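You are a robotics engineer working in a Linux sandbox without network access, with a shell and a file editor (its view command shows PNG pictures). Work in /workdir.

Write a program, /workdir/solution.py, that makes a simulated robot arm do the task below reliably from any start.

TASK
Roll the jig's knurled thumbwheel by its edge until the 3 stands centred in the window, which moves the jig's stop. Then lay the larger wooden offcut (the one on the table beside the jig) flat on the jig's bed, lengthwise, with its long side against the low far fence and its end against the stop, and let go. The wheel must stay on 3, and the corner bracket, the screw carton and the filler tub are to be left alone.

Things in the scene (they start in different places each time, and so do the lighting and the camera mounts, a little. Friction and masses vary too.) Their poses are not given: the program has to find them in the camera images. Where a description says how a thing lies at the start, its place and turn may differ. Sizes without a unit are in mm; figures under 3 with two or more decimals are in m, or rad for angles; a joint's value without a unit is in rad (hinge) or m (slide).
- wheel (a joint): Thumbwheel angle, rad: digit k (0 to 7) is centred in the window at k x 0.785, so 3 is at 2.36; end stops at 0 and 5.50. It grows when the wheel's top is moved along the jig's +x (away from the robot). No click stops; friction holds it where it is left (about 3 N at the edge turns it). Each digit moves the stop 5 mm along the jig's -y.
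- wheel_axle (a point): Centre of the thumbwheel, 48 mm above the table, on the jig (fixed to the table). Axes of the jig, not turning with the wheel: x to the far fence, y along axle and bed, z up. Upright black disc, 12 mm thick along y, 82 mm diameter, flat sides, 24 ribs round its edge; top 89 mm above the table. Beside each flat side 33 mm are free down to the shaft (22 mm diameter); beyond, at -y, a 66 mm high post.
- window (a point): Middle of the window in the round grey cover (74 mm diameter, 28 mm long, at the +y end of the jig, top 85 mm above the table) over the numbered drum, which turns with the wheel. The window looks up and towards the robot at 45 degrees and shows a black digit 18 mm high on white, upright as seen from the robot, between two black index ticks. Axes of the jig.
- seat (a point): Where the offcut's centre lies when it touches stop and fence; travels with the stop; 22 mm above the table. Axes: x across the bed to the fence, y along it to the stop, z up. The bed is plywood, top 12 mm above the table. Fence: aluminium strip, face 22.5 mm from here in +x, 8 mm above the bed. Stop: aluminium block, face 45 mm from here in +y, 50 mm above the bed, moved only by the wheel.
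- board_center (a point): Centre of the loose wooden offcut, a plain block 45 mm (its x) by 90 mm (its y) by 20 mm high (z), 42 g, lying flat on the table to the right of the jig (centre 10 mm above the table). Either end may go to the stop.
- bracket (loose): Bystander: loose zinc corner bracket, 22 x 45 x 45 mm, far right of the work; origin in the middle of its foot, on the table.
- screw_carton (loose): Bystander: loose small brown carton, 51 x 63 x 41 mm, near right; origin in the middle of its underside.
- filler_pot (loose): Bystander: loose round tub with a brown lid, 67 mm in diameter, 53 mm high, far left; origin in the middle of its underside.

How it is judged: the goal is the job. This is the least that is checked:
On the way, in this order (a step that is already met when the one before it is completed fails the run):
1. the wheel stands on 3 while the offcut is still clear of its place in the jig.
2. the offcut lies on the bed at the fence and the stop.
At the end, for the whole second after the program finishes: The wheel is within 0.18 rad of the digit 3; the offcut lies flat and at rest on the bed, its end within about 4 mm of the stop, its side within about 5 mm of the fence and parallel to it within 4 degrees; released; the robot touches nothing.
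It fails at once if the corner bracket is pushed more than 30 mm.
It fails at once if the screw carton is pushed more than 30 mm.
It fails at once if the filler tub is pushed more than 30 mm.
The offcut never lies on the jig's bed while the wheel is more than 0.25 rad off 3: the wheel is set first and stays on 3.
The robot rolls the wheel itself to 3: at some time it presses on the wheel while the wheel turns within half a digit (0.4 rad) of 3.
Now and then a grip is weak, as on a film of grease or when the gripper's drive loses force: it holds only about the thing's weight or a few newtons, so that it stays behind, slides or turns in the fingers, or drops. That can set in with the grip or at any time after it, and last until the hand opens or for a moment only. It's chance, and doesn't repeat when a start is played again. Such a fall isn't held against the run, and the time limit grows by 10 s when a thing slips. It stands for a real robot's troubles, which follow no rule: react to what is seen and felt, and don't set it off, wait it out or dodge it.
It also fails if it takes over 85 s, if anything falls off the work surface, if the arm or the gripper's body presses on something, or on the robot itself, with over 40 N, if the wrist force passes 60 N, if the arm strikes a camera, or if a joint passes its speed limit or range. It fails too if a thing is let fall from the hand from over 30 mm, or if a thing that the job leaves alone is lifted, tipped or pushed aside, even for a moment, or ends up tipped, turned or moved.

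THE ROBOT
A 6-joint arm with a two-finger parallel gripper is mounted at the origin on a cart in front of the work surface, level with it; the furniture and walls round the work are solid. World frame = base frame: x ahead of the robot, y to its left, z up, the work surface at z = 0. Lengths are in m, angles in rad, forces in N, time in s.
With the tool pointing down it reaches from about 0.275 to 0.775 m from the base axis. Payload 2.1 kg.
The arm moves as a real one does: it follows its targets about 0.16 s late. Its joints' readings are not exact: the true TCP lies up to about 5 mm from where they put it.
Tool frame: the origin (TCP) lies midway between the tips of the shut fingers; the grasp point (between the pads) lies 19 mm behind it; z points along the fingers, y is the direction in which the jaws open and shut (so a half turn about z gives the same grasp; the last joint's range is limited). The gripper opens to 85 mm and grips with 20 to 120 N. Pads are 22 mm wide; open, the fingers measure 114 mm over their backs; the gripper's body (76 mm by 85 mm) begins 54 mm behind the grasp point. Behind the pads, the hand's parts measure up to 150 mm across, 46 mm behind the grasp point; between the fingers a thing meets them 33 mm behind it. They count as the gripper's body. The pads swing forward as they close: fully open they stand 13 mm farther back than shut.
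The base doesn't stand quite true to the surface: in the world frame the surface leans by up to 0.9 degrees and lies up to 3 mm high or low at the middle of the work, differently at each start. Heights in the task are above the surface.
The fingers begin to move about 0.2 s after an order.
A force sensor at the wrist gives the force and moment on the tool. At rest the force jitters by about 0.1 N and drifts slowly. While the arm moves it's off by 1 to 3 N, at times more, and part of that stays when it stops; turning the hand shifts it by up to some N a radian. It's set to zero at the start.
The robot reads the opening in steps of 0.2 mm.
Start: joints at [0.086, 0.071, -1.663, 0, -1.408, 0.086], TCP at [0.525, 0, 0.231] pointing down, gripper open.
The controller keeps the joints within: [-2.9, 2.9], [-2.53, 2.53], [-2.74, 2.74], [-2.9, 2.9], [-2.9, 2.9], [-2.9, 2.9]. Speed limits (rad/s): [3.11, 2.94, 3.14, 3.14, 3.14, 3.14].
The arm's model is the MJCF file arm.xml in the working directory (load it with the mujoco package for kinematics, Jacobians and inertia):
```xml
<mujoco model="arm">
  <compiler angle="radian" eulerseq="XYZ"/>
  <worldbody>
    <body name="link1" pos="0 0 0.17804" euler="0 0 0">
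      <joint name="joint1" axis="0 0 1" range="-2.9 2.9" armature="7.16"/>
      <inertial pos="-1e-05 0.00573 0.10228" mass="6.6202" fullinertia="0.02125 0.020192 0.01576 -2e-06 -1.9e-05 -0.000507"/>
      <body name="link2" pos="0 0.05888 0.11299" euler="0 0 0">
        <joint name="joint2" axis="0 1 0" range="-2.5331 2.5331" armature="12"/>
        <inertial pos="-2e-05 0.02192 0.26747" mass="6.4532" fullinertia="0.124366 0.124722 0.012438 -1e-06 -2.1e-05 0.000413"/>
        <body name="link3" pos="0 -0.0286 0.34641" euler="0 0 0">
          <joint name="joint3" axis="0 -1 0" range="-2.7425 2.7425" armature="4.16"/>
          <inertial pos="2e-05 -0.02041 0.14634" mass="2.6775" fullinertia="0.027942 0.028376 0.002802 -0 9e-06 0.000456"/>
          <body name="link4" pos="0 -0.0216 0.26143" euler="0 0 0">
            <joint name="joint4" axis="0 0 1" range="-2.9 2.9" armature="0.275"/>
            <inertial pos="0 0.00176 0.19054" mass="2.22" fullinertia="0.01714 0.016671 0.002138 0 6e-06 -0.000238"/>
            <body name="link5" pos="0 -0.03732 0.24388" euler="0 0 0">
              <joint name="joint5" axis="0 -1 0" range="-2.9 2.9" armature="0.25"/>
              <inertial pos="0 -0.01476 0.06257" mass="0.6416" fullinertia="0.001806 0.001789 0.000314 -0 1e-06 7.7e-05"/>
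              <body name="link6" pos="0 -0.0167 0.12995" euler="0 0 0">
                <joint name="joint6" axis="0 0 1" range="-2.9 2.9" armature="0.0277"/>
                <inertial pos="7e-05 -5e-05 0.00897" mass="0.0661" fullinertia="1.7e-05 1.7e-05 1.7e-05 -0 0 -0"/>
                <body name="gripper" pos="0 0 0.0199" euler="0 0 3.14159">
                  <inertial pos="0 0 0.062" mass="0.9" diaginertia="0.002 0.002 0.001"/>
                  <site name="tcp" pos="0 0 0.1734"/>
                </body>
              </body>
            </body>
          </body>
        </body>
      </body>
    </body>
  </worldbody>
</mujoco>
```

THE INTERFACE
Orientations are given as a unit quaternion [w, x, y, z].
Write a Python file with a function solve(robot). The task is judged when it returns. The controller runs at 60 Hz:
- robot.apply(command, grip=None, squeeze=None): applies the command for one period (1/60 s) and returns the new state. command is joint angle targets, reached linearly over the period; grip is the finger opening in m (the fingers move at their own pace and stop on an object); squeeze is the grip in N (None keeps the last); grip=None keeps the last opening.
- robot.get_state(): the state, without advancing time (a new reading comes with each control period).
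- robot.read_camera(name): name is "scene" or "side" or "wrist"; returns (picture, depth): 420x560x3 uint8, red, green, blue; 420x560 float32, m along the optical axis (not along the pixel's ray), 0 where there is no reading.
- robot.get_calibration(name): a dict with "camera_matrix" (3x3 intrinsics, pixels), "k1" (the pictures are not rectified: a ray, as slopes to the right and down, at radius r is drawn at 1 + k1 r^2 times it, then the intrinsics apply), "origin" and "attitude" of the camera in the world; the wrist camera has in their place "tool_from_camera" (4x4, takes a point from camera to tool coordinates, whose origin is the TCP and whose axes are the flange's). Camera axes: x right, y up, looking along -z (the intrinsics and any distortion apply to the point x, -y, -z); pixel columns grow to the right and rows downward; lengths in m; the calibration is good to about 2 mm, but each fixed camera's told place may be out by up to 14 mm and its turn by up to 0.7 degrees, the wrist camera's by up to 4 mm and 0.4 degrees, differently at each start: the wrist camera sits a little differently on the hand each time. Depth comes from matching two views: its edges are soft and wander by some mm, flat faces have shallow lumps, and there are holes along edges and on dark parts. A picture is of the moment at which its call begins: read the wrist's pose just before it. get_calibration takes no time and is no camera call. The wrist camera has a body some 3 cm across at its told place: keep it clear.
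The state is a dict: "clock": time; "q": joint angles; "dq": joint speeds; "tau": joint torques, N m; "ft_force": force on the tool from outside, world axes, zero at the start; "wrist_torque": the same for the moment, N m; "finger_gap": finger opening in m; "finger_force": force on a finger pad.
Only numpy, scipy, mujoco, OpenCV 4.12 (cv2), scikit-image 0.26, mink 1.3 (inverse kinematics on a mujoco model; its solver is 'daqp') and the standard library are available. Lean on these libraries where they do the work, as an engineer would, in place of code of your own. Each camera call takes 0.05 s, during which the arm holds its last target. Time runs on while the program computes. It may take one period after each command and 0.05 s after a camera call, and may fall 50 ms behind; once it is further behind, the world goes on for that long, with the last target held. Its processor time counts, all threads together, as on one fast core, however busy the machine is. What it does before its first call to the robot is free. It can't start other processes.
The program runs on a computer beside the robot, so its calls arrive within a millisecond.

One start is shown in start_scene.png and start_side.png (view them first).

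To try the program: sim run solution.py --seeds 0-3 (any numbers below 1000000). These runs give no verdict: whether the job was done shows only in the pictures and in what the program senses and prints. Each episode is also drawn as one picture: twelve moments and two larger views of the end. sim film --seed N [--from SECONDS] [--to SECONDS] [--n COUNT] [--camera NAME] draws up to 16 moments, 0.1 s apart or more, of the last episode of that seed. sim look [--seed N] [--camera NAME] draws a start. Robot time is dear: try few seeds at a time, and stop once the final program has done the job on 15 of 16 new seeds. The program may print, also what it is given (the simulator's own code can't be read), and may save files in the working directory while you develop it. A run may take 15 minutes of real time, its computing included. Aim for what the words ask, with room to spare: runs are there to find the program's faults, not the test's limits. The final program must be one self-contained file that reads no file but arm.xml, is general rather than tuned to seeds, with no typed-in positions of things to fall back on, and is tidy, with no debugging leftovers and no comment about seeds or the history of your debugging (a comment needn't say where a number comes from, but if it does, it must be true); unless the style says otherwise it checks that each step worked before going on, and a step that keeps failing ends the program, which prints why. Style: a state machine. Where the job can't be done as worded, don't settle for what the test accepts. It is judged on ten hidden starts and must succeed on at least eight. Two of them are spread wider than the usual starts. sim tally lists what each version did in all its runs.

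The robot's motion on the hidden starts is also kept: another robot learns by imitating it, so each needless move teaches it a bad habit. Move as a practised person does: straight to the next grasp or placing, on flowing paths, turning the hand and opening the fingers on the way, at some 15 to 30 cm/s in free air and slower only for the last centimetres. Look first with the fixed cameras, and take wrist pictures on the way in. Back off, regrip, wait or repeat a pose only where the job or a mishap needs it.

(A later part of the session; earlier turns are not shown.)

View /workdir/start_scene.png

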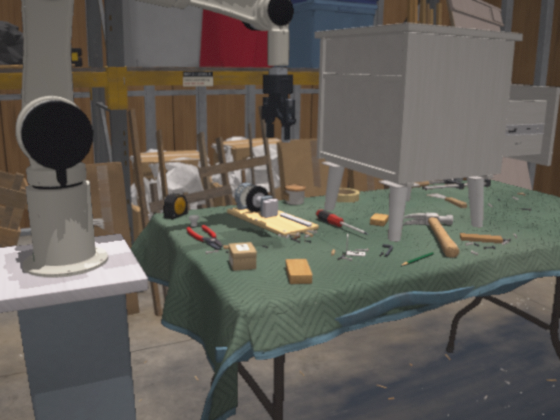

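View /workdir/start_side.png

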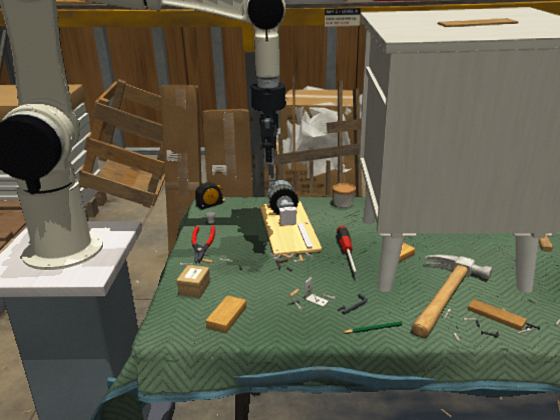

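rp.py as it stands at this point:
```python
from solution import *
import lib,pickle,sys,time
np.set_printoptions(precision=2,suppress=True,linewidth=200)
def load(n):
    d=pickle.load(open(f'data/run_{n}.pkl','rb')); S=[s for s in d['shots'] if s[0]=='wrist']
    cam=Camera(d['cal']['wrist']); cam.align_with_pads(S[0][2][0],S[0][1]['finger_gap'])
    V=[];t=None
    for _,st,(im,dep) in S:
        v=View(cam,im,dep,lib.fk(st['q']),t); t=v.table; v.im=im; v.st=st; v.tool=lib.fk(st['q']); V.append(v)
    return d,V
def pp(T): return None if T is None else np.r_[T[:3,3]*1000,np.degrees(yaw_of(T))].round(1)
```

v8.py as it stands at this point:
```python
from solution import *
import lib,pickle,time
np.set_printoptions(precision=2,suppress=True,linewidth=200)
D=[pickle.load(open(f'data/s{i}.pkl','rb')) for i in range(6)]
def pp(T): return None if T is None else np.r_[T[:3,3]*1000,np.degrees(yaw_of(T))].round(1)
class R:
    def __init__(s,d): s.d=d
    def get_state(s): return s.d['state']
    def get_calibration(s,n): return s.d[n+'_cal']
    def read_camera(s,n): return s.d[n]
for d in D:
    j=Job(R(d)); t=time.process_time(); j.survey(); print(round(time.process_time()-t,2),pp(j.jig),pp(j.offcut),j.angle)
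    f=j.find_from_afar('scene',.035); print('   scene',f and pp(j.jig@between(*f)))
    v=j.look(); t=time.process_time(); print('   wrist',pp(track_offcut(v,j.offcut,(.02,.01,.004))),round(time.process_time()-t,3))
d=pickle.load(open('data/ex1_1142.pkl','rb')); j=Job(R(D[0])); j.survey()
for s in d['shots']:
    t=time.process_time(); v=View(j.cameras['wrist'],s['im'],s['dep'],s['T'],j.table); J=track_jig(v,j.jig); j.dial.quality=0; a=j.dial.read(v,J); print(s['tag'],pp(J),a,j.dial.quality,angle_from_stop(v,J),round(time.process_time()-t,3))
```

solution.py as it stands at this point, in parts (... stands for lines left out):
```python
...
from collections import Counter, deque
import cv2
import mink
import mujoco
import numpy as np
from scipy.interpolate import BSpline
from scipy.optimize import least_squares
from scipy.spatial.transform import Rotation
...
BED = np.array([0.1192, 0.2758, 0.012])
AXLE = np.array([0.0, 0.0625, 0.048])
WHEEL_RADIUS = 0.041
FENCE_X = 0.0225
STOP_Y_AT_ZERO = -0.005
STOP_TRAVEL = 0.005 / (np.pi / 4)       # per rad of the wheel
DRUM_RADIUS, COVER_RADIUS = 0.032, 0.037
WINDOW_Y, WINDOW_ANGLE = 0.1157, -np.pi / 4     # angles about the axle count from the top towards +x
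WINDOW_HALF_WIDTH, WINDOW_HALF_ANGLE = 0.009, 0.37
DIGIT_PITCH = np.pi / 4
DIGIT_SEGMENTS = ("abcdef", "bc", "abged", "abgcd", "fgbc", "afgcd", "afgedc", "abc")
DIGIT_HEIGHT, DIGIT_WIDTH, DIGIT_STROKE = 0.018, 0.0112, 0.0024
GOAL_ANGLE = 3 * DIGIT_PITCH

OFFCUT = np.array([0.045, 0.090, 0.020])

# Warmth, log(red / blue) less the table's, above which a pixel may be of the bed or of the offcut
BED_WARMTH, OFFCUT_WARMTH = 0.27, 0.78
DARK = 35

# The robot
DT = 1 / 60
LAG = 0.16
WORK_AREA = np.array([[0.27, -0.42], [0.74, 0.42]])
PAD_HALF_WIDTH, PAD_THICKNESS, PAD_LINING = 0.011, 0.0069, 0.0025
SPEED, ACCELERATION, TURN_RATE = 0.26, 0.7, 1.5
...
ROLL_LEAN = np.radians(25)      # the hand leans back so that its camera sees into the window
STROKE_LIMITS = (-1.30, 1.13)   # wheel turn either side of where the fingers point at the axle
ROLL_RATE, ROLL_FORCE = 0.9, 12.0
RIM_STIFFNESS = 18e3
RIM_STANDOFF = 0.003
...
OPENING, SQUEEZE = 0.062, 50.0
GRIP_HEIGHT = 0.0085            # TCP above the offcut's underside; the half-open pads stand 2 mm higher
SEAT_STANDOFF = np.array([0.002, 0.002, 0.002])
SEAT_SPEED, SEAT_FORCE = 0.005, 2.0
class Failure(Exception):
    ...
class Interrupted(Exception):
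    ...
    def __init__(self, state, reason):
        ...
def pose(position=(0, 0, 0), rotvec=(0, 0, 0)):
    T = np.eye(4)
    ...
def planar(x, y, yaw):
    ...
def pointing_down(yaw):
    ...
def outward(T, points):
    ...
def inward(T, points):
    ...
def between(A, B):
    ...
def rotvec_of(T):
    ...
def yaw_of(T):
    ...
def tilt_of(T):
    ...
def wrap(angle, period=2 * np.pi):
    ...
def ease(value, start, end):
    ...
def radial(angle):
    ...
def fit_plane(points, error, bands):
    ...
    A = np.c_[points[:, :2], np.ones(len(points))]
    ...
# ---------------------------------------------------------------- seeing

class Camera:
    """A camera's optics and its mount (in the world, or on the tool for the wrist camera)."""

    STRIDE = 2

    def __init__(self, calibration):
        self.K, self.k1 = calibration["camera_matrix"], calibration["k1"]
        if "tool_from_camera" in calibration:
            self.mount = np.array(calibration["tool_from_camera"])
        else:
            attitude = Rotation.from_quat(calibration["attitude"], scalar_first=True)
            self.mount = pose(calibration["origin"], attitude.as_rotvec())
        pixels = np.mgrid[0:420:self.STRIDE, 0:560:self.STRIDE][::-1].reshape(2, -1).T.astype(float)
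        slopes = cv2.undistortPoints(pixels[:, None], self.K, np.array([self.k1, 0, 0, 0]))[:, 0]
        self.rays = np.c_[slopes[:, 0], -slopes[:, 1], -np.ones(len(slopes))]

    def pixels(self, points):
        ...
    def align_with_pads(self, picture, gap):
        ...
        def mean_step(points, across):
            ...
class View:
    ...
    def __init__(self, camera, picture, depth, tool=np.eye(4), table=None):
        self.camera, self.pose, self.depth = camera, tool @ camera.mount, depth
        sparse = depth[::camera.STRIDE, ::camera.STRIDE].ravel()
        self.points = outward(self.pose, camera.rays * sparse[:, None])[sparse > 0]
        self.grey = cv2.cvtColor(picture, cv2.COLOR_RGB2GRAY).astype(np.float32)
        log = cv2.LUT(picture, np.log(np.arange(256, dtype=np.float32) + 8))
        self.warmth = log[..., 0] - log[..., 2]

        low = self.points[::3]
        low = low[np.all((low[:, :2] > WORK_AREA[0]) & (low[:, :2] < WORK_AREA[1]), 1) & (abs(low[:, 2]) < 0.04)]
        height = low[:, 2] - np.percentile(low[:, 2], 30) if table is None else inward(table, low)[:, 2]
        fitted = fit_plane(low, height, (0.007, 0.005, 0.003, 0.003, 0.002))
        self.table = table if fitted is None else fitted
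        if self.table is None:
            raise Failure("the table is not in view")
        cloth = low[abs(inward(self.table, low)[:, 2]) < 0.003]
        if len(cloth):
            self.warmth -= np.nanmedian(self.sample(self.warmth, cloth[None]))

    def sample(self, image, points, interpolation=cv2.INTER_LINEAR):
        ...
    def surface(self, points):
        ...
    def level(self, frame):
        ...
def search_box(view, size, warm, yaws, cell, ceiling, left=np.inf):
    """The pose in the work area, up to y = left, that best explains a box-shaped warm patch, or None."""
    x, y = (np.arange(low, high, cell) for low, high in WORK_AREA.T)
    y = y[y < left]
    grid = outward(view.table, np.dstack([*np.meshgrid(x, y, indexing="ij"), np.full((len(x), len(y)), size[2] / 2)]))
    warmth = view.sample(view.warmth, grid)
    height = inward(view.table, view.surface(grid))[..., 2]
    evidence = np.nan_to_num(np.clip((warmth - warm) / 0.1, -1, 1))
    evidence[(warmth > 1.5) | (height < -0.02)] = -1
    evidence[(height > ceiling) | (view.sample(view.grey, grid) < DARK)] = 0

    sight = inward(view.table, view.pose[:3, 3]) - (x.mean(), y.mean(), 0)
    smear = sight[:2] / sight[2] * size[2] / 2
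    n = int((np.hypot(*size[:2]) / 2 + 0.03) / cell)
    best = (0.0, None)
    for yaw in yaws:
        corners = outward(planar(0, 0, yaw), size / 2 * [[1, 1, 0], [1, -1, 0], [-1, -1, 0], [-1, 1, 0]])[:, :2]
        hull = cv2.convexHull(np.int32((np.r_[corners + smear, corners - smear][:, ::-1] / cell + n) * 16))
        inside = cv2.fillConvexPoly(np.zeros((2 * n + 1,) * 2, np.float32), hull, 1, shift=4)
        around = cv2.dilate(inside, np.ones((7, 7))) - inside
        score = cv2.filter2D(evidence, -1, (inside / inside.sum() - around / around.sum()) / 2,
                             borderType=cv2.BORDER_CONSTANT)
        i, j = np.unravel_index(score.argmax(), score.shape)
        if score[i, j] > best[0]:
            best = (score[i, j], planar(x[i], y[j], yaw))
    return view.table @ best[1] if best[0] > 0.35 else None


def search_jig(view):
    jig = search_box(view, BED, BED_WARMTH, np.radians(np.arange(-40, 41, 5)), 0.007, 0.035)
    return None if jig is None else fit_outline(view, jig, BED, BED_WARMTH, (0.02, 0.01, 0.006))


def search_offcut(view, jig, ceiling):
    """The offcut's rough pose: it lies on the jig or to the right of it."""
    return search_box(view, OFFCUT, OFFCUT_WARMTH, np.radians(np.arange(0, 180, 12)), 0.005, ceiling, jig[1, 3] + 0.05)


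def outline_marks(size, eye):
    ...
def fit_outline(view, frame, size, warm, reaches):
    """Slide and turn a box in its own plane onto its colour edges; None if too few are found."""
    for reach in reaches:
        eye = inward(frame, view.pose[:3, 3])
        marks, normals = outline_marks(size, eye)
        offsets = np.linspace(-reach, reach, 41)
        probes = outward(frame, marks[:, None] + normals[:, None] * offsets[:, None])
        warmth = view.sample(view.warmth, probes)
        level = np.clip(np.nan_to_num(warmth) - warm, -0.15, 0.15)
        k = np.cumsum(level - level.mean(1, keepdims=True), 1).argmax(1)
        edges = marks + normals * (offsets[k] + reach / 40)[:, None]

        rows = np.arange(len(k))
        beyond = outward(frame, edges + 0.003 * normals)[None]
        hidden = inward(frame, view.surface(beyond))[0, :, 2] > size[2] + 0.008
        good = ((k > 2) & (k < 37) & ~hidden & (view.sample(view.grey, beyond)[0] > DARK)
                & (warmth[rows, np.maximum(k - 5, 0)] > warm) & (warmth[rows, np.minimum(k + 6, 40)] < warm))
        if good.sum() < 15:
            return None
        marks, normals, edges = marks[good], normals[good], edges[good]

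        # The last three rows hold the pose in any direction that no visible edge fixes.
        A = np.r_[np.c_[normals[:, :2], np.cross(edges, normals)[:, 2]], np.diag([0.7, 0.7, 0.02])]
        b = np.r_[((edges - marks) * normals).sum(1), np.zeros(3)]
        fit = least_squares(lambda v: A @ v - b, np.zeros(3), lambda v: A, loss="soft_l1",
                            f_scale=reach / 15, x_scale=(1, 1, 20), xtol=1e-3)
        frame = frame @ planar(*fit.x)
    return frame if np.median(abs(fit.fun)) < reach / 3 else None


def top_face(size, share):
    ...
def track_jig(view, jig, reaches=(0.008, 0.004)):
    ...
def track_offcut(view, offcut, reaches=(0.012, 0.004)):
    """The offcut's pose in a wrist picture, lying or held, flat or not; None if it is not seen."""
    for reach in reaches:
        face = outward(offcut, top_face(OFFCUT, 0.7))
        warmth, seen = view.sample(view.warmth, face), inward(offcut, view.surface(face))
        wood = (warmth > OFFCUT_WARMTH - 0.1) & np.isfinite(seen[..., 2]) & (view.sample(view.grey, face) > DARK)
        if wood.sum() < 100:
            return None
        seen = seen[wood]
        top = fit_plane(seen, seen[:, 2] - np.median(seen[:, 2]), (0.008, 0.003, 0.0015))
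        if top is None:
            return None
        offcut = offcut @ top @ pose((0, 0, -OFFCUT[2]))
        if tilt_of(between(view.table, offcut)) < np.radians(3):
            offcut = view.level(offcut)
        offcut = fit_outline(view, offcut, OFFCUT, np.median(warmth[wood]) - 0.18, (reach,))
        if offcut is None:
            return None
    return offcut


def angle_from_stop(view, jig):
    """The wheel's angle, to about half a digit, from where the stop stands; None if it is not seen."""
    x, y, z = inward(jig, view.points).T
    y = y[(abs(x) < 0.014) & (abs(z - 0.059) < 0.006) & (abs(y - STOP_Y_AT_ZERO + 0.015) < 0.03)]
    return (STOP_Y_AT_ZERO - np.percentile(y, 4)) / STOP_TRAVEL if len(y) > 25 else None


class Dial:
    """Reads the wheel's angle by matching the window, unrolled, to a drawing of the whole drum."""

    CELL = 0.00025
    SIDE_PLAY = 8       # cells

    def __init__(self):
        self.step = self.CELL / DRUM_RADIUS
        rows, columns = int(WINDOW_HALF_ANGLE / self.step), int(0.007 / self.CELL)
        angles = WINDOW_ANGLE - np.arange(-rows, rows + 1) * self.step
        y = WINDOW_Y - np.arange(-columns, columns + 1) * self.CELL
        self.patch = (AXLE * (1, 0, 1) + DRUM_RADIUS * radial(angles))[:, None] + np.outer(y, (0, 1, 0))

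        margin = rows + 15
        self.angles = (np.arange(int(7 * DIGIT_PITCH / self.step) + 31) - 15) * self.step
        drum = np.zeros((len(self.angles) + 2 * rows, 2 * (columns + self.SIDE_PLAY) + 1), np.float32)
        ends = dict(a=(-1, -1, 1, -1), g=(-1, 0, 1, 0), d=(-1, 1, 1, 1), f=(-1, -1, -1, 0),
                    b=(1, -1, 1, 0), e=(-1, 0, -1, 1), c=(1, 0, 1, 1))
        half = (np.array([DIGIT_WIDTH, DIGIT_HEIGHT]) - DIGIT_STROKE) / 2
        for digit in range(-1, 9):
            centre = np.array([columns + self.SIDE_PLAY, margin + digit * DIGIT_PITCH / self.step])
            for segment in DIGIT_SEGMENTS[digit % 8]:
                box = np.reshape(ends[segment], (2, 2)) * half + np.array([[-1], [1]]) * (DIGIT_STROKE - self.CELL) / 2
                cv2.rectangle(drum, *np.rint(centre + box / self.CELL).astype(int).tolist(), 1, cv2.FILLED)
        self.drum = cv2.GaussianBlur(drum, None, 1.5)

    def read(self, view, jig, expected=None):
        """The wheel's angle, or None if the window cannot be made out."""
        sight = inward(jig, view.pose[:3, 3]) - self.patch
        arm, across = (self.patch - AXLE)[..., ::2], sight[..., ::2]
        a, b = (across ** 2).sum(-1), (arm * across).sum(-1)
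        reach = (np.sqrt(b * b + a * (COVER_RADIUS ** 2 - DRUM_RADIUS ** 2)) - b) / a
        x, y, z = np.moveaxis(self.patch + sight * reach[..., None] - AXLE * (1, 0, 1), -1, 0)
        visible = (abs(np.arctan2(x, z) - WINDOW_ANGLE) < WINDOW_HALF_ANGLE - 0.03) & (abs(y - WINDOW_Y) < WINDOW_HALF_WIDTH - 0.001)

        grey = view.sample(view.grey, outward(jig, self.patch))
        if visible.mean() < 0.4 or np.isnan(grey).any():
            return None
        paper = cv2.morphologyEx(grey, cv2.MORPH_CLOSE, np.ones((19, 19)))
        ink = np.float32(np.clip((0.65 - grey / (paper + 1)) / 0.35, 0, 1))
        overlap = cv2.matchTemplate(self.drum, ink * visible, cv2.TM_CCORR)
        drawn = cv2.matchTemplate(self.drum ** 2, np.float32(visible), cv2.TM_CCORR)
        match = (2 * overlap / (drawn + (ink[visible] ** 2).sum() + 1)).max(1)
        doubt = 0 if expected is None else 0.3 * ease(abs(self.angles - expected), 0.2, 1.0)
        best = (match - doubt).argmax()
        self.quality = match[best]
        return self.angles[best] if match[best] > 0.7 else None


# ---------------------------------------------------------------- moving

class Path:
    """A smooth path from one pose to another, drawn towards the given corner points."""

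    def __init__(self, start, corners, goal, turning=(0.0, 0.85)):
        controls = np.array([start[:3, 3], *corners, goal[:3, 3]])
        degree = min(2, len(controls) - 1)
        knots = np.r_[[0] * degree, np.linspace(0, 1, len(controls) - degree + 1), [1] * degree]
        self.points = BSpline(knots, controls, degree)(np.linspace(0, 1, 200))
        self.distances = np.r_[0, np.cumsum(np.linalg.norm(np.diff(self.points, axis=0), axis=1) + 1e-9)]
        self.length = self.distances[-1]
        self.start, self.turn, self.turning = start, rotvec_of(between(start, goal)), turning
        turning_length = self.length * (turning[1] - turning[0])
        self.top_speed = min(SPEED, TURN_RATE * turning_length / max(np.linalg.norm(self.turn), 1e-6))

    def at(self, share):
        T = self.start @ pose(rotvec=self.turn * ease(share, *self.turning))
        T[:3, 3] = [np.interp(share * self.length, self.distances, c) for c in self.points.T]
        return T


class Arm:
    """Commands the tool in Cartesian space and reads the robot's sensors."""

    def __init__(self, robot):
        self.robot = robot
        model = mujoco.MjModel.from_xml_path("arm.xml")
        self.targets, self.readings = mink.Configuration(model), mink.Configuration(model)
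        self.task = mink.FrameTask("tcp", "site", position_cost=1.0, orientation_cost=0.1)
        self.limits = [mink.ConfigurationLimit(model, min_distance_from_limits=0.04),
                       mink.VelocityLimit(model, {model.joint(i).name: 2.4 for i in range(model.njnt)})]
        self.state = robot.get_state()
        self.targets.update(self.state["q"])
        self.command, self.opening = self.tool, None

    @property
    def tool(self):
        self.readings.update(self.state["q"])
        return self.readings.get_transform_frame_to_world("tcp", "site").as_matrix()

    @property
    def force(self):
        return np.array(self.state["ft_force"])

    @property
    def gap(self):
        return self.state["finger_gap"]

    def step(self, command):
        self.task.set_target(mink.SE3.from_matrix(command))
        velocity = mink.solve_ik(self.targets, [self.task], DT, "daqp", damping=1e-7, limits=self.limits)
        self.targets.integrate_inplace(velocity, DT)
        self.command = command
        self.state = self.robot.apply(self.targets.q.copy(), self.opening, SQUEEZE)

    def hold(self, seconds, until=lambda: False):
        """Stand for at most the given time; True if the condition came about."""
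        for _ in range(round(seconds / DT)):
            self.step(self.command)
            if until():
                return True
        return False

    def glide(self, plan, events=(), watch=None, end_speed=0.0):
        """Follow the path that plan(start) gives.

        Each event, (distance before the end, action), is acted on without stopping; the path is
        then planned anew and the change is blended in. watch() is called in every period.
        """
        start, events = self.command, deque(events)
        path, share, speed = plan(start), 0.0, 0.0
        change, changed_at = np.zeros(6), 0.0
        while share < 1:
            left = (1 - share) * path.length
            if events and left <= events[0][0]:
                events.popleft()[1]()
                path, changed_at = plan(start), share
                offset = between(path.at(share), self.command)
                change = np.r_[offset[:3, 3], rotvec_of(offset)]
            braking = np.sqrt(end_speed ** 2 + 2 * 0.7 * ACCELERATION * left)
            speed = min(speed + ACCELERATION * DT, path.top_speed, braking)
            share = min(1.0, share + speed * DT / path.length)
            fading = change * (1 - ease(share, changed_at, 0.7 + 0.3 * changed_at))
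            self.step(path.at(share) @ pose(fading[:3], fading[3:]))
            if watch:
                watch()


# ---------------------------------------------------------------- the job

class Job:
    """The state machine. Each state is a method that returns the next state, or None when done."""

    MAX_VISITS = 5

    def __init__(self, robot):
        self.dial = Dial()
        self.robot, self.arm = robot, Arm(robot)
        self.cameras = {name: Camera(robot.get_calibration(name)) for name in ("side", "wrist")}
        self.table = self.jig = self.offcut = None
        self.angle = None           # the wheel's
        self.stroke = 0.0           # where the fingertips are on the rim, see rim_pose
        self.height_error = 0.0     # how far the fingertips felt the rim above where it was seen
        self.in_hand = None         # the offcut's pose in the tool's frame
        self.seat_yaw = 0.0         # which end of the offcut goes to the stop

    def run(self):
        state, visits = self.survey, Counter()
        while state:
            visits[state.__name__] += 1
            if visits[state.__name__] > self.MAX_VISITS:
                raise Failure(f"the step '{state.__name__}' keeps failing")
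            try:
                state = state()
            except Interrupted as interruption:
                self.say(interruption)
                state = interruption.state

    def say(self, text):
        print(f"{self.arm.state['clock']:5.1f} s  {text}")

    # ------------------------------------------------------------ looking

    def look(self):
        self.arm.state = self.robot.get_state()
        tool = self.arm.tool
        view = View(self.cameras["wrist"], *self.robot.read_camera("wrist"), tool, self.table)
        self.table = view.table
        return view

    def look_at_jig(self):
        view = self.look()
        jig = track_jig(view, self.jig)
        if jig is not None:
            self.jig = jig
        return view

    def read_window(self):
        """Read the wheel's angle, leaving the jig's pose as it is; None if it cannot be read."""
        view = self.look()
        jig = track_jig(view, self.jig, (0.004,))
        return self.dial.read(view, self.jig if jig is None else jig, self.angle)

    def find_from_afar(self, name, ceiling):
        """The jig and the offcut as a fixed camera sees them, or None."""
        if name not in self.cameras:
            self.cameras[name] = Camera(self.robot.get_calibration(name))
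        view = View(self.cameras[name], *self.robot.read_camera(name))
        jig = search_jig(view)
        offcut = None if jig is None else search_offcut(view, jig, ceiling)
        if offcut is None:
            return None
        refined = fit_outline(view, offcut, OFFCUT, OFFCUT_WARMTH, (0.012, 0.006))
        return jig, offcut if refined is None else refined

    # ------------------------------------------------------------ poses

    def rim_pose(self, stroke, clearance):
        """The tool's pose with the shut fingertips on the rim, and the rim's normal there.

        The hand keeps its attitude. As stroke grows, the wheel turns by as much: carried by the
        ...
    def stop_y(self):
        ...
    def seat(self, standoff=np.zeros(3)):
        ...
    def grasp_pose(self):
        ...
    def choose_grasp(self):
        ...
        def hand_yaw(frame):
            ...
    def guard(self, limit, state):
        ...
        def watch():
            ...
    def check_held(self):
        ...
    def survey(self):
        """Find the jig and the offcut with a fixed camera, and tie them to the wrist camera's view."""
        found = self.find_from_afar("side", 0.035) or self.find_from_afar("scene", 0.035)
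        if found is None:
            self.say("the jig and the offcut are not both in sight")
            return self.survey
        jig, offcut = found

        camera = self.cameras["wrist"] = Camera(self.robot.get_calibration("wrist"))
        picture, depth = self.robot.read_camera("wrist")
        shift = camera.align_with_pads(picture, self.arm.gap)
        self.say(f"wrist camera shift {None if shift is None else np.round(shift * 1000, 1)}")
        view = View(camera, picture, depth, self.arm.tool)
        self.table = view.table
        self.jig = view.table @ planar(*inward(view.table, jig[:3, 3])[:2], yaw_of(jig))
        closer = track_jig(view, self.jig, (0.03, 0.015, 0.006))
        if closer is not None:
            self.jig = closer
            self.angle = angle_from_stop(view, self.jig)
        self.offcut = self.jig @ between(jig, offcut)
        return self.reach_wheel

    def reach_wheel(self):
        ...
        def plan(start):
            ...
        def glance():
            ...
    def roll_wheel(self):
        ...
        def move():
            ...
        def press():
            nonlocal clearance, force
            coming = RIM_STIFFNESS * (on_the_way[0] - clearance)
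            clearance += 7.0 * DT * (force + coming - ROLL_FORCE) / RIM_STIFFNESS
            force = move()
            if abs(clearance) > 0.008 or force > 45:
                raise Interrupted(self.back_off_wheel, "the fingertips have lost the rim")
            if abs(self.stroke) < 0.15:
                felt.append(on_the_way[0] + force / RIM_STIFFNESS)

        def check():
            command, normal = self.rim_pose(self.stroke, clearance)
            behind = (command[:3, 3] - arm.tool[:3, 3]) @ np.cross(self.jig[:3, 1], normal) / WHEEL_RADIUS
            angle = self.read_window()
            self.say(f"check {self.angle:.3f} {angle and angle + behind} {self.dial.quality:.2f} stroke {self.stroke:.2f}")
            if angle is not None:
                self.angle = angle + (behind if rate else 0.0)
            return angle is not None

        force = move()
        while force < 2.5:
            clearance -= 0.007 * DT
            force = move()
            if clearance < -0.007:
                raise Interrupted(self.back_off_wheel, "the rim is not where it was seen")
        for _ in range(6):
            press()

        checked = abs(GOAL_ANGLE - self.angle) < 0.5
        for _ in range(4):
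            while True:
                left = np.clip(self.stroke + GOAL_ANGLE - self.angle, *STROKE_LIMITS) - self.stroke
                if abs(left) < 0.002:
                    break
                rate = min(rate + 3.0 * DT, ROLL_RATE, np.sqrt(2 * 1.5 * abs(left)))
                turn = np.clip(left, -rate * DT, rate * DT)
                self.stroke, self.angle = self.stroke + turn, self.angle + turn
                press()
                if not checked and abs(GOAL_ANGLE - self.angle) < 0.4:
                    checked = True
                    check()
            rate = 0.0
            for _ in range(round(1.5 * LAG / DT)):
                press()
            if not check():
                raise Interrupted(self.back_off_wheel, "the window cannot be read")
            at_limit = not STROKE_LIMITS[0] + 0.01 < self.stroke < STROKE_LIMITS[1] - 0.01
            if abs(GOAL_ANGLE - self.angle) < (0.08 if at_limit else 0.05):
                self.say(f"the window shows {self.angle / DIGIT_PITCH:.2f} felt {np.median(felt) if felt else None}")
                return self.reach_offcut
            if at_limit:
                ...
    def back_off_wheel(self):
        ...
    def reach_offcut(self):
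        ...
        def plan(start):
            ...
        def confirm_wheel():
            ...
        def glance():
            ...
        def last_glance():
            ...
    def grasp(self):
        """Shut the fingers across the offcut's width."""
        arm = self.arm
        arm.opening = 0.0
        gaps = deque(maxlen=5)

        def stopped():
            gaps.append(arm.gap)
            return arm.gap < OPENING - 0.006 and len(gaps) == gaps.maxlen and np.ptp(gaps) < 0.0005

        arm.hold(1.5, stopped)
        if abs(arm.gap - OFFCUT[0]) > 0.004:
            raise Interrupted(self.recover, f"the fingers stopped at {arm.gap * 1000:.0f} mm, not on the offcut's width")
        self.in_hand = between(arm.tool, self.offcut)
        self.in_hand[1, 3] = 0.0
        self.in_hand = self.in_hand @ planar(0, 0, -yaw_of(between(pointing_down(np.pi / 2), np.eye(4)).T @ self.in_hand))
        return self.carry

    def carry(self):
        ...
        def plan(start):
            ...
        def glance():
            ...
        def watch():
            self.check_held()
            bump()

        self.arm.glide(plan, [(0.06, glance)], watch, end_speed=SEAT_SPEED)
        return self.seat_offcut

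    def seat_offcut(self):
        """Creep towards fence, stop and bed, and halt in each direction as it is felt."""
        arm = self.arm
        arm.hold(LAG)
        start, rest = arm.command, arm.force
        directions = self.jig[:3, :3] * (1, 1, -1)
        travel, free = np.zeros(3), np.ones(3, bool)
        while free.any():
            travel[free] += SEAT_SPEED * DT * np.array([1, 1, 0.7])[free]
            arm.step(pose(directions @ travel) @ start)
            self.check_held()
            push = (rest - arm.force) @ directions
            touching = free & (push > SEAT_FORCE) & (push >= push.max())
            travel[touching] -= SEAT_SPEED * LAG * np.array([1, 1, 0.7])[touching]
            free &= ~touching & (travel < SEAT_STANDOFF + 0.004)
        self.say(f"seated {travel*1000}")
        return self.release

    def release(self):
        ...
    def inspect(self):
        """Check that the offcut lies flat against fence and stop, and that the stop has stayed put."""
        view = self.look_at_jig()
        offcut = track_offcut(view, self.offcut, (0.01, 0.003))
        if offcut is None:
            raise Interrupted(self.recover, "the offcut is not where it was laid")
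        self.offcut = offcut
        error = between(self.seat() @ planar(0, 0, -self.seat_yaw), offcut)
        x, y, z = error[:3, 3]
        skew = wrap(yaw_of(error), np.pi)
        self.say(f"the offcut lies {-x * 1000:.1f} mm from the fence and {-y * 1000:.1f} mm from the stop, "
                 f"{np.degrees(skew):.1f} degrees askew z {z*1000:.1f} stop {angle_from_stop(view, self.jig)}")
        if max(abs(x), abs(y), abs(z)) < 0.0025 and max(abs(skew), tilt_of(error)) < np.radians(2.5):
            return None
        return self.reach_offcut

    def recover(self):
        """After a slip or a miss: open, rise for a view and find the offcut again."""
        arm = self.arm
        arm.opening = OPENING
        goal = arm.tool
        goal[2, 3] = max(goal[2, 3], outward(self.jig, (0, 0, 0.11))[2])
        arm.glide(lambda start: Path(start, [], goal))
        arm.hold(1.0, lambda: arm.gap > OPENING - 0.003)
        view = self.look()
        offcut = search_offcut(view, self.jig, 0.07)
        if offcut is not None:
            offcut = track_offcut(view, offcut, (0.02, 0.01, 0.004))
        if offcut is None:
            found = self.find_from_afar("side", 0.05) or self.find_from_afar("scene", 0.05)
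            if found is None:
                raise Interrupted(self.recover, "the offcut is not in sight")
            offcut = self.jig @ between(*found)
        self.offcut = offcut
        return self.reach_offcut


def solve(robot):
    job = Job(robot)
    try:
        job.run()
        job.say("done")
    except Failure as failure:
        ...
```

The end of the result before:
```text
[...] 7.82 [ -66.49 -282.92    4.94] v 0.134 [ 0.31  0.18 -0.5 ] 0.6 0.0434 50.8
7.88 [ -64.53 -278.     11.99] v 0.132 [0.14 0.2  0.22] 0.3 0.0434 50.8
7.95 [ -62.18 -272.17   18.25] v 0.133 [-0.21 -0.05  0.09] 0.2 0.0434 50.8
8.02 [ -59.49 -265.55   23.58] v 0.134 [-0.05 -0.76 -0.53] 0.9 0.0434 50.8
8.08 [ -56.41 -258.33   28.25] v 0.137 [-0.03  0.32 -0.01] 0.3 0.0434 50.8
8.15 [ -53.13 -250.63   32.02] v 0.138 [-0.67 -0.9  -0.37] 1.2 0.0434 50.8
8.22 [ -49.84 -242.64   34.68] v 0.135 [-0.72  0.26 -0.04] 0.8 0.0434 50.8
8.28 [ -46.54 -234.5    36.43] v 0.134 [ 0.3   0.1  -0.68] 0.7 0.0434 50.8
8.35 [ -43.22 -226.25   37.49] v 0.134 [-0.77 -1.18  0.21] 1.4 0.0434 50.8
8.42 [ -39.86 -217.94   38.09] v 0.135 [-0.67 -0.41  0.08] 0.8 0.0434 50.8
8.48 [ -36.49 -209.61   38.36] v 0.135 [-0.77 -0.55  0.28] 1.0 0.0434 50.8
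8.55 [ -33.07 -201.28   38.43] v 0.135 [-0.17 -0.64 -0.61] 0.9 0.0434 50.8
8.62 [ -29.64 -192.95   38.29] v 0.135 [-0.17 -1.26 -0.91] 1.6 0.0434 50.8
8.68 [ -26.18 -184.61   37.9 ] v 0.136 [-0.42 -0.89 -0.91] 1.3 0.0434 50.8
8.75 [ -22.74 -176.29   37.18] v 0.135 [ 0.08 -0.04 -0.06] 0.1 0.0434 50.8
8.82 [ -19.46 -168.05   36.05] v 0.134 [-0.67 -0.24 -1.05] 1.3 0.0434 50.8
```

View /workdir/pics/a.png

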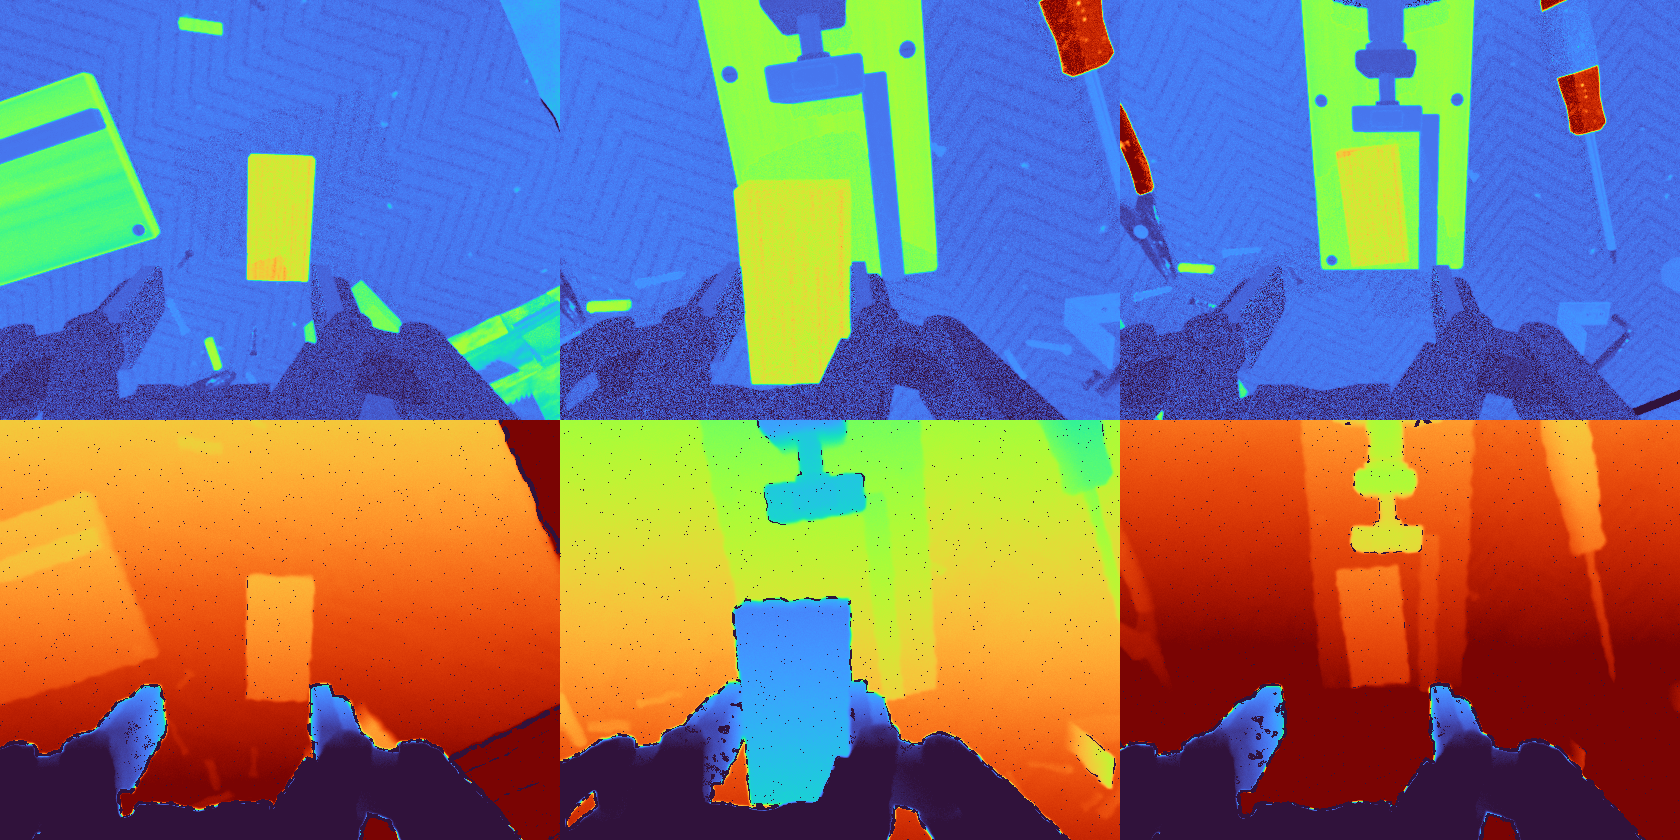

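```bash
cd /workdir; cat > v11.py <<'E'
from rp import *
d,V=load(1363)
J=track_jig(V[2],track_jig(V[0],search_jig(V[0])))
for i,(q,g,s) in enumerate(d['log']):
    if i%4==0 and 3.6<s['clock']<4.7:
        a=inward(J,lib.fk(q)[:3,3])-AXLE; b=inward(J,lib.fk(s['q'])[:3,3])-AXLE; t=.0069*radial(np.array(np.pi/2-ROLL_LEAN))
        print('%.2f'%s['clock'],np.linalg.norm(a-t)*1000,np.linalg.norm(b-t)*1000,s['ft_force']@J[:3,:3])
def st(im,name,x,y,r=4,ref=None):
    p=im[y-r:y+r,x-r:x+r].reshape(-1,3).astype(float); m=p.mean(0); l=np.log(m); f=np.array([l[0]-l[1],l[1]-l[2],l[0]-l[2]]); print('%-14s'%name,m.round(),f-(0 if ref is None else ref),np.log(p[:,0]/p[:,2]).std().round(3)); return f
im=V[7].im; r=st(im,'table',150,350,20); st(im,'table sh',350,180,8,r); st(im,'block sh',280,200,8,r); st(im,'block lit',265,272,4,r); st(im,'bed',60,200,8,r)
im=V[8].im; r=st(im,'table',80,150,20); st(im,'block sh',230,250,8,r); st(im,'bed sh',260,160,8,r); st(im,'bed',200,130,8,r)
for i,(bx,by,cx,cy,ex,ey) in {0:(420,255,290,180,200,95),1:(335,225,200,150,200,150),2:(400,220,200,190,250,220),3:(500,260,290,165,290,215),4:(440,297,185,205,130,190),5:(400,268,220,130,250,120)}.items():
    e=pickle.load(open(f'data/s{i}.pkl','rb')); im=e['wrist'][0]; print(i); r=st(im,'table',350,30,20); st(im,'block',bx,by,4,r); st(im,'bed a',cx,cy,4,r); st(im,'bed b',ex,ey,4,r)
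    if i==2: st(im,'block sh',405,185,3,r); st(im,'carton',420,305,3,r); im=e['side'][0]; r=st(im,'S table',250,350,15); st(im,'S block',258,293,2,r); st(im,'S block sh',272,282,2,r); st(im,'S carton',196,305,3,r); st(im,'S bed',260,255,2,r); im=e['scene'][0]; r=st(im,'C table',280,285,10); st(im,'C block',295,247,2,r); st(im,'C carton',252,262,2,r); st(im,'C bed',255,230,2,r)
E
python v11.py
```

```text
3.62 40.20391387257301 40.814987954637786 [-9.01 -3.48 10.48]
3.68 40.207543797884014 40.79924083972842 [-8.13 -3.05  9.86]
3.75 40.17408766955694 40.824110423639404 [-6.89 -2.98  7.52]
3.82 40.125274142182775 40.807475005631346 [-5.62 -2.92  6.74]
3.88 40.074206798865006 40.74851929149991 [-5.21 -2.93  6.45]
3.95 40.01316843555697 40.729025191636495 [-5.   -2.63  6.14]
4.02 39.95370049734902 40.69080941695369 [-4.79 -2.41  6.2 ]
4.08 39.89516863307163 40.653755684778424 [-4.14 -2.79  5.98]
4.15 39.827430977436286 40.63896116742174 [-3.94 -2.58  5.88]
4.22 39.76147621293403 40.61817947561349 [-3.55 -2.4   6.07]
4.28 39.69960624307052 40.593311377374135 [-3.52 -2.22  5.97]
4.35 39.63577927357681 40.57168861194854 [-3.46 -2.22  6.11]
4.42 39.57413169696973 40.56184280159969 [-3.56 -1.97  6.31]
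4.48 39.51400566429233 40.57772435495799 [-3.53 -2.04  6.39]
4.60 41.45843102156136 40.56498876756746 [-3.47 -2.11  6.54]
4.67 46.51394927990345 40.59535321459578 [-2.41 -2.61  4.75]
table          [ 88. 100.  87.] [-0.13  0.14  0.01] 0.055
table sh       [65. 75. 65.] [-0.02  0.   -0.01] 0.025
block sh       [123.  98.  62.] [0.36 0.31 0.67] 0.028
block lit      [220. 175. 106.] [0.36 0.36 0.72] 0.017
bed            [244. 228. 165.] [0.2  0.18 0.38] 0.013
table          [ 98. 114.  96.] [-0.16  0.18  0.02] 0.016
block sh       [104.  83.  53.] [0.39 0.28 0.66] 0.035
bed sh         [125. 107.  76.] [0.32 0.16 0.48] 0.017
bed            [227. 199. 137.] [0.29 0.2  0.48] 0.011
0
table          [ 88. 106.  89.] [-0.18  0.18 -0.  ] 0.019
block          [191. 149.  89.] [0.43 0.33 0.76] 0.023
bed a          [128. 108.  77.] [0.35 0.16 0.51] 0.018
bed b          [219. 186. 129.] [0.34 0.19 0.53] 0.01
1
table          [ 97. 111.  87.] [-0.14  0.24  0.1 ] 0.018
block          [210. 157.  88.] [0.43 0.34 0.77] 0.023
bed a          [240. 217. 137.] [0.24 0.23 0.46] 0.013
bed b          [240. 217. 137.] [0.24 0.23 0.46] 0.013
2
table          [ 91. 108.  88.] [-0.17  0.2   0.04] 0.02
block          [157. 120.  70.] [0.44 0.33 0.77] 0.05
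bed a          [143. 120.  82.] [0.35 0.18 0.52] 0.016
bed b          [233. 205. 137.] [0.29 0.2  0.5 ] 0.011
block sh       [113.  88.  53.] [0.41 0.31 0.72] 0.036
carton         [101.  85.  62.] [0.33 0.12 0.45] 0.02
S table        [79. 99. 76.] [-0.22  0.26  0.04] 0.024
S block        [137. 100.  52.] [0.53 0.4  0.93] 0.018
S block sh     [124.  91.  47.] [0.53 0.4  0.94] 0.029
S carton       [129. 105.  68.] [0.43 0.18 0.61] 0.016
S bed          [250. 233. 155.] [0.29 0.15 0.44] 0.018
C table        [100. 112.  97.] [-0.11  0.15  0.04] 0.011
C block        [139. 108.  73.] [0.37 0.25 0.61] 0.009
C carton       [126. 106.  82.] [0.29 0.11 0.4 ] 0.005
C bed          [241. 219. 160.] [0.21 0.17 0.37] 0.006
3
table          [111. 132. 108.] [-0.17  0.2   0.03] 0.016
block          [227. 182. 106.] [0.39 0.34 0.73] 0.037
bed a          [124. 109.  85.] [0.3  0.05 0.34] 0.21
bed b          [244. 225. 155.] [0.25 0.17 0.42] 0.02
4
table          [102. 121.  99.] [-0.17  0.21  0.03] 0.017
block          [219. 170.  97.] [0.43 0.35 0.78] 0.022
bed a          [196. 166. 108.] [0.34 0.22 0.56] 0.01
bed b          [227. 229. 158.] [0.16 0.16 0.33] 0.026
5
table          [116. 135. 106.] [-0.16  0.24  0.09] 0.019
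block          [235. 191. 105.] [0.36 0.36 0.72] 0.031
bed a          [178. 141.  92.] [0.38 0.19 0.57] 0.015
bed b          [238. 231. 157.] [0.19 0.15 0.33] 0.015
```

```bash
cd /workdir; python - <<'E'
s=open('solution.py').read()
def rep(a,b,n=1):
    global s
    assert s.count(a)>=1,a
    s=s.replace(a,b)
def cut(a,b,new):
    global s
    i=s.index(a); j=s.index(b,i); s=s[:i]+new+s[j:]
rep('''# Warmth, log(red / blue) less the table's, above which a pixel may be of the bed or of the offcut
BED_WARMTH, OFFCUT_WARMTH = 0.27, 0.78
DARK = 35
''','''# Warmth is log(red / blue) less the table's. Wood is warm, and the offcut warmer than the bed.
WOOD_WARMTH = 0.25
OFFCUT_WARMTH = {"side": 0.77, "scene": 0.5, "wrist": 0.6}
DARK = 35                       # grey level below which colour says nothing
''')
s=s.replace("BED_WARMTH","WOOD_WARMTH")
rep('''    def __init__(self, calibration):
        self.K, self.k1 = calibration["camera_matrix"], calibration["k1"]
''','''    def __init__(self, name, calibration):
        self.name, self.K, self.k1 = name, calibration["camera_matrix"], calibration["k1"]
''')
rep('''        log = cv2.LUT(picture, np.log(np.arange(256, dtype=np.float32) + 8))
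''','''        log = cv2.LUT(cv2.GaussianBlur(picture, (3, 3), 0.7), np.log(np.arange(256, dtype=np.float32) + 1))
''')
rep("(warmth - warm) / 0.1, -1, 1","(warmth - warm) / 0.07, -1, 1")
rep("evidence[(warmth > 1.5) |","evidence[(warmth > warm + 0.65) |")
rep("return search_box(view, OFFCUT, OFFCUT_WARMTH, np.radians(np.arange(0, 180, 12)), 0.005, ceiling, jig[1, 3] + 0.05)",
"""yaws = np.radians(np.arange(0, 180, 12))
    return search_box(view, OFFCUT, OFFCUT_WARMTH[view.camera.name], yaws, 0.005, ceiling, jig[1, 3] + 0.05)""")
rep("- warm, -0.15, 0.15)","- warm, -0.08, 0.08)")
rep("wood = (warmth > OFFCUT_WARMTH - 0.1)",'wood = (warmth > OFFCUT_WARMTH["wrist"])')
rep("np.median(warmth[wood]) - 0.18, (reach,))","np.percentile(warmth[wood], 25) - 0.075, (reach,))")
rep('''self.cameras = {name: Camera(robot.get_calibration(name)) for name in ("side", "wrist")}''','''self.cameras = {name: Camera(name, robot.get_calibration(name)) for name in ("side", "scene", "wrist")}''')
cut("    def find_from_afar","    # ------------------------------------------------------------ poses",'''    def look_from_afar(self, ceiling):
        """Place the offcut and the taller things relative to the jig, by the first fixed camera that sees both.

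        Returns the jig's pose as that camera has it and the offcut's pose in the jig's frame, or None.
        """
        for name in ("side", "scene"):
            view = View(self.cameras[name], *self.robot.read_camera(name))
            jig = search_jig(view)
            offcut = None if jig is None else search_offcut(view, jig, ceiling)
            if offcut is None:
                continue
            refined = fit_outline(view, offcut, OFFCUT, OFFCUT_WARMTH[name], (0.012, 0.006))
            points = inward(jig, view.points)
            off_bed = np.any(abs(points[:, :2]) > BED[:2] / 2, 1)
            self.tall_things = points[off_bed & (points[:, 2] > 0.028) & (points[:, 2] < 0.07)]
            return jig, between(jig, offcut if refined is None else refined)
        return None

''')
rep('''        self.table = self.jig = self.offcut = None
''','''        self.table = self.jig = self.offcut = None
        self.tall_things = None     # points on them, in the jig's frame
''')
rep('''found = self.find_from_afar("side", 0.035) or self.find_from_afar("scene", 0.035)''',"found = self.look_from_afar(0.035)")
rep('''        camera = self.cameras["wrist"] = Camera(self.robot.get_calibration("wrist"))
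''','''        camera = self.cameras["wrist"]
''')
rep("self.offcut = self.jig @ between(jig, offcut)","self.offcut = self.jig @ offcut")
# roll
rep('''            if abs(self.stroke) < 0.15:
                felt.append(on_the_way[0] + force / RIM_STIFFNESS)
''','''            if abs(self.stroke) < 0.2 and force > 5:
                on_rim, normal = self.rim_pose(self.stroke, 0)
                felt.append((arm.tool[:3, 3] - on_rim[:3, 3]) @ normal + force / (2 * RIM_STIFFNESS))
''')
rep('''        for _ in range(6):
            press()
''','''        while force < ROLL_FORCE / 2:
            press()
''')
rep("0.9, 12.0","0.9, 13.0")
rep('''                return self.reach_offcut
            if at_limit''','''                self.height_error = np.median(felt) if felt else 0.0
                return self.reach_offcut
            if at_limit''')
cut("        self.in_hand = between(arm.tool, self.offcut)\n","    def seat_offcut",'''        _, along, height = inward(self.offcut, arm.tool[:3, 3])
        self.in_hand = np.linalg.inv(pose((0, along, height)) @ pointing_down(np.pi / 2))
        return self.carry

    def carry(self):
        """Lift the offcut over what is in its way and bring it down just short of its seat."""
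        way = inward(self.jig, np.linspace(self.offcut[:3, 3], self.seat()[:3, 3], 20))[:, :2]
        nearness = np.linalg.norm(self.tall_things[:, None, :2] - way, axis=2).min(1)
        lift = 0.08 if (nearness < 0.065).sum() > 3 else 0.042
        lift = min(lift, max(0.015, np.linalg.norm(way[-1] - way[0])))

        def plan(start):
            goal = self.seat(SEAT_STANDOFF) @ np.linalg.inv(self.in_hand)
            above = lift * np.array([(-0.15, -0.3, 0.8), (-0.05, -0.07, 0.25)]) @ self.jig[:3, :3].T
            return Path(start, [start[:3, 3] + (0, 0, lift), *(goal[:3, 3] + above)], goal, (0.1, 0.82))

        def glance():
            view = self.look_at_jig()
            tool = self.arm.tool
            offcut = track_offcut(view, tool @ self.in_hand, (0.012, 0.003))
            self.say(f"in hand {None if offcut is None else (between(tool @ self.in_hand,offcut)[:3,3]*1000).round(1)} lift {lift}")
            self.check_held()
            if offcut is None or tilt_of(pointing_down(0) @ planar(0, 0, 0) @ between(tool, offcut)) > np.radians(8):
                raise Interrupted(self.set_down, "the offcut has shifted in the fingers")
            self.in_hand = between(tool, offcut)

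        bump = self.guard(20, self.set_down)

        def watch():
            self.check_held()
            bump()

        self.arm.glide(plan, [(0.05, glance)], watch, end_speed=SEAT_SPEED)
        return self.seat_offcut

    def set_down(self):
        """Lower an offcut that is held amiss onto the bed, well clear of fence and stop, to grip it anew."""
        arm = self.arm
        goal = self.seat(np.array([0.02, 0.018, 0.02])) @ np.linalg.inv(self.in_hand)
        arm.glide(lambda start: Path(start, [start[:3, 3] + (0, 0, 0.01), goal[:3, 3] + (0, 0, 0.01)], goal), watch=self.check_held)
        arm.hold(LAG)
        rest = arm.force
        while (arm.force - rest)[2] < 3 and goal[2, 3] - arm.command[2, 3] < 0.024:
            arm.step(pose((0, 0, -0.012 * DT)) @ arm.command)
        arm.step(arm.tool)
        return self.release

''')
cut("    def recover(self)","def solve",'''    def recover(self):
        """After a slip or a miss: open the hand, rise for a view and find the offcut again."""
        arm = self.arm
        arm.opening = OPENING
        goal = arm.command.copy()
        goal[2, 3] = max(goal[2, 3] + 0.02, outward(self.jig, (0, 0, 0.085))[2])
        arm.glide(lambda start: Path(start, [], goal))
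        arm.hold(1.0, lambda: arm.gap > OPENING - 0.003)
        view = self.look()
        offcut = search_offcut(view, self.jig, 0.07)
        if offcut is not None:
            offcut = track_offcut(view, offcut, (0.02, 0.01, 0.004))
        if offcut is None:
            found = self.look_from_afar(0.05)
            if found is None:
                raise Interrupted(self.recover, "the offcut is not in sight")
            offcut = self.jig @ found[1]
        self.offcut = offcut
        return self.reach_offcut


''')
rep("pointing_down(0) @ planar(0, 0, 0) @ between","pointing_down(0) @ between")
open('solution.py','w').write(s)
E
sed -i "s/Camera(d\['cal'\]/Camera('wrist',d['cal']/" rp.py
sed -i "s/f=j.find_from_afar('scene',.035); print('   scene',f and pp(j.jig@between(\*f)))/vs=View(j.cameras['scene'],*d['scene']); Js=search_jig(vs); o=search_offcut(vs,Js,.035); print('   scene',None if o is None else pp(j.jig@between(Js,o)))/" v8.py; python v8.py
cat > v12.py <<'E'
from rp import *
d,V=load(1363)
J=track_jig(V[2],track_jig(V[0],search_jig(V[0])))
for v in V[6:12]:
    o=search_offcut(v,J,.07); 
    if v is V[8]: o=v.tool@np.linalg.inv(pose((0,0,.0085))@pointing_down(np.pi/2))
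    t=time.process_time(); r=None if o is None else track_offcut(v,o,(.02,.01,.004)); t=time.process_time()-t
    print(pp(o),pp(r),None if r is None else pp(between(track_jig(v,J),r)),t,angle_from_stop(v,track_jig(v,J)))
E
python v12.py
```

```text
  0.0 s  wrist camera shift [ 2.8 -1.1  1.8]
0.42 [569.9  38.    4.6 -13.2] [ 446.6 -164.5    1.4   48.6] 1.1646420084450377
   scene [ 447.4 -163.6    1.4   61.1]
   wrist [ 448.1 -165.6    1.3   57.2] 0.026
  0.0 s  wrist camera shift [2.1 3.3 1.4]
0.42 [568.  128.1  -0.6  13.5] [477.4 -76.1   0.1   2.8] 0.5171576312387406
   scene [477.6 -77.4   0.1   0.4]
   wrist [478.4 -79.1   0.    2.9] 0.025
  0.0 s  wrist camera shift [ 3.7 -0.3 -0.6]
0.38 [522.3  87.6   0.9 -11.3] [ 518.9 -140.7   -0.7   96.4] 0.8081179933050546
   scene [ 519.8 -138.    -0.7  108.1]
   wrist [ 518.1 -141.8   -0.9   93. ] 0.025
  0.0 s  wrist camera shift [0.2 0.2 2.7]
0.39 [517.5  56.   -2.2   2.9] [ 433.8 -263.5   -6.   156.9] 0.18810944238972663
   scene [ 435.  -268.2   -6.   156.2]
   wrist [ 436.3 -260.4   -6.2  150.4] 0.017
  0.0 s  wrist camera shift [-0.4  0.3 -2.4]
0.35 [556.7 194.3   3.  -11.3] [ 390.4 -194.6    4.6   18.6] 1.3125897034876837
   scene [ 388.7 -198.     4.7   12.2]
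   wrist None 0.016
  0.0 s  wrist camera shift [-2.6 -0.8 -0.4]
0.44 [593.9  95.4  -0.5  -5.8] [ 420.6 -128.5   -4.2    0.4] 0.09609495218735352
   scene [ 422.6 -125.8   -4.1  167.7]
   wrist [ 419.3 -129.7   -3.9    3.6] 0.022
  0.0 s  wrist camera shift [ 2.8 -1.1  1.8]
start [569.9  38.    4.6 -13.2] None 0.29486635 1.1935804855259644 0.039
moving [569.9  38.1   4.9 -13.1] None 0.6843254 1.2144088212355721 0.041
moving [569.6  38.6   5.5 -13.1] 1.15625 0.9537617 1.0161868719014795 0.055
far [569.6  38.9   5.6 -13. ] 1.1640625 0.9720273 1.1422222530307748 0.055
near [569.5  38.7   5.3 -13. ] 1.171875 0.9738956 1.1623704795623797 0.05
touch [569.5  38.7   5.3 -13. ] 1.1796875 0.9746361 1.2830760332857247 0.048
arc-80 [569.5  38.6   5.2 -13. ] 1.1796875 0.9713573 1.1767264343709278 0.046
arc-40 [569.5  38.8   5.3 -13. ] 1.1953125 0.97921056 1.2447163131085197 0.039
arc0 [569.8  38.3   5.3 -13. ] None 0.021915533 1.2652149310458731 0.032
arc25 [570.   37.8   5.1 -13. ] None 0.0 1.3378881155537128 0.032
[ 445.  -170.     1.5   60. ] [ 444.8 -167.9    2.1   57.7] [ -74.1 -227.2    0.    70.9] 0.010314645000000233 2.663936273324936
[ 445.  -170.     1.6   60. ] [ 445.2 -168.9    2.1   57.7] [ -73.  -228.2    0.1   70.9] 0.010391976000000192 None
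[527.7 -54.2  78.8 -20.6] [528.2 -55.4  76.9 -19.8] [ -17.2 -100.8   73.7   -6.4] 0.010091177999999701 2.620677154755101
[535.  -40.    2.9 168. ] [537.5 -36.1  15.4 171.5] [ -12.2  -80.    11.8 -175.3] 0.008722343999999715 2.5556624913555477
[535.  -40.    2.9 168. ] [537.4 -36.2  15.5 171.7] [ -12.2  -80.1   11.8 -175.1] 0.008921960999999978 2.4433129499809674
[535.  -40.    2.8 168. ] [537.7 -36.   15.3 171.5] [ -12.1  -80.1   11.7 -175.3] 0.00869069400000022 2.507504716693984
```

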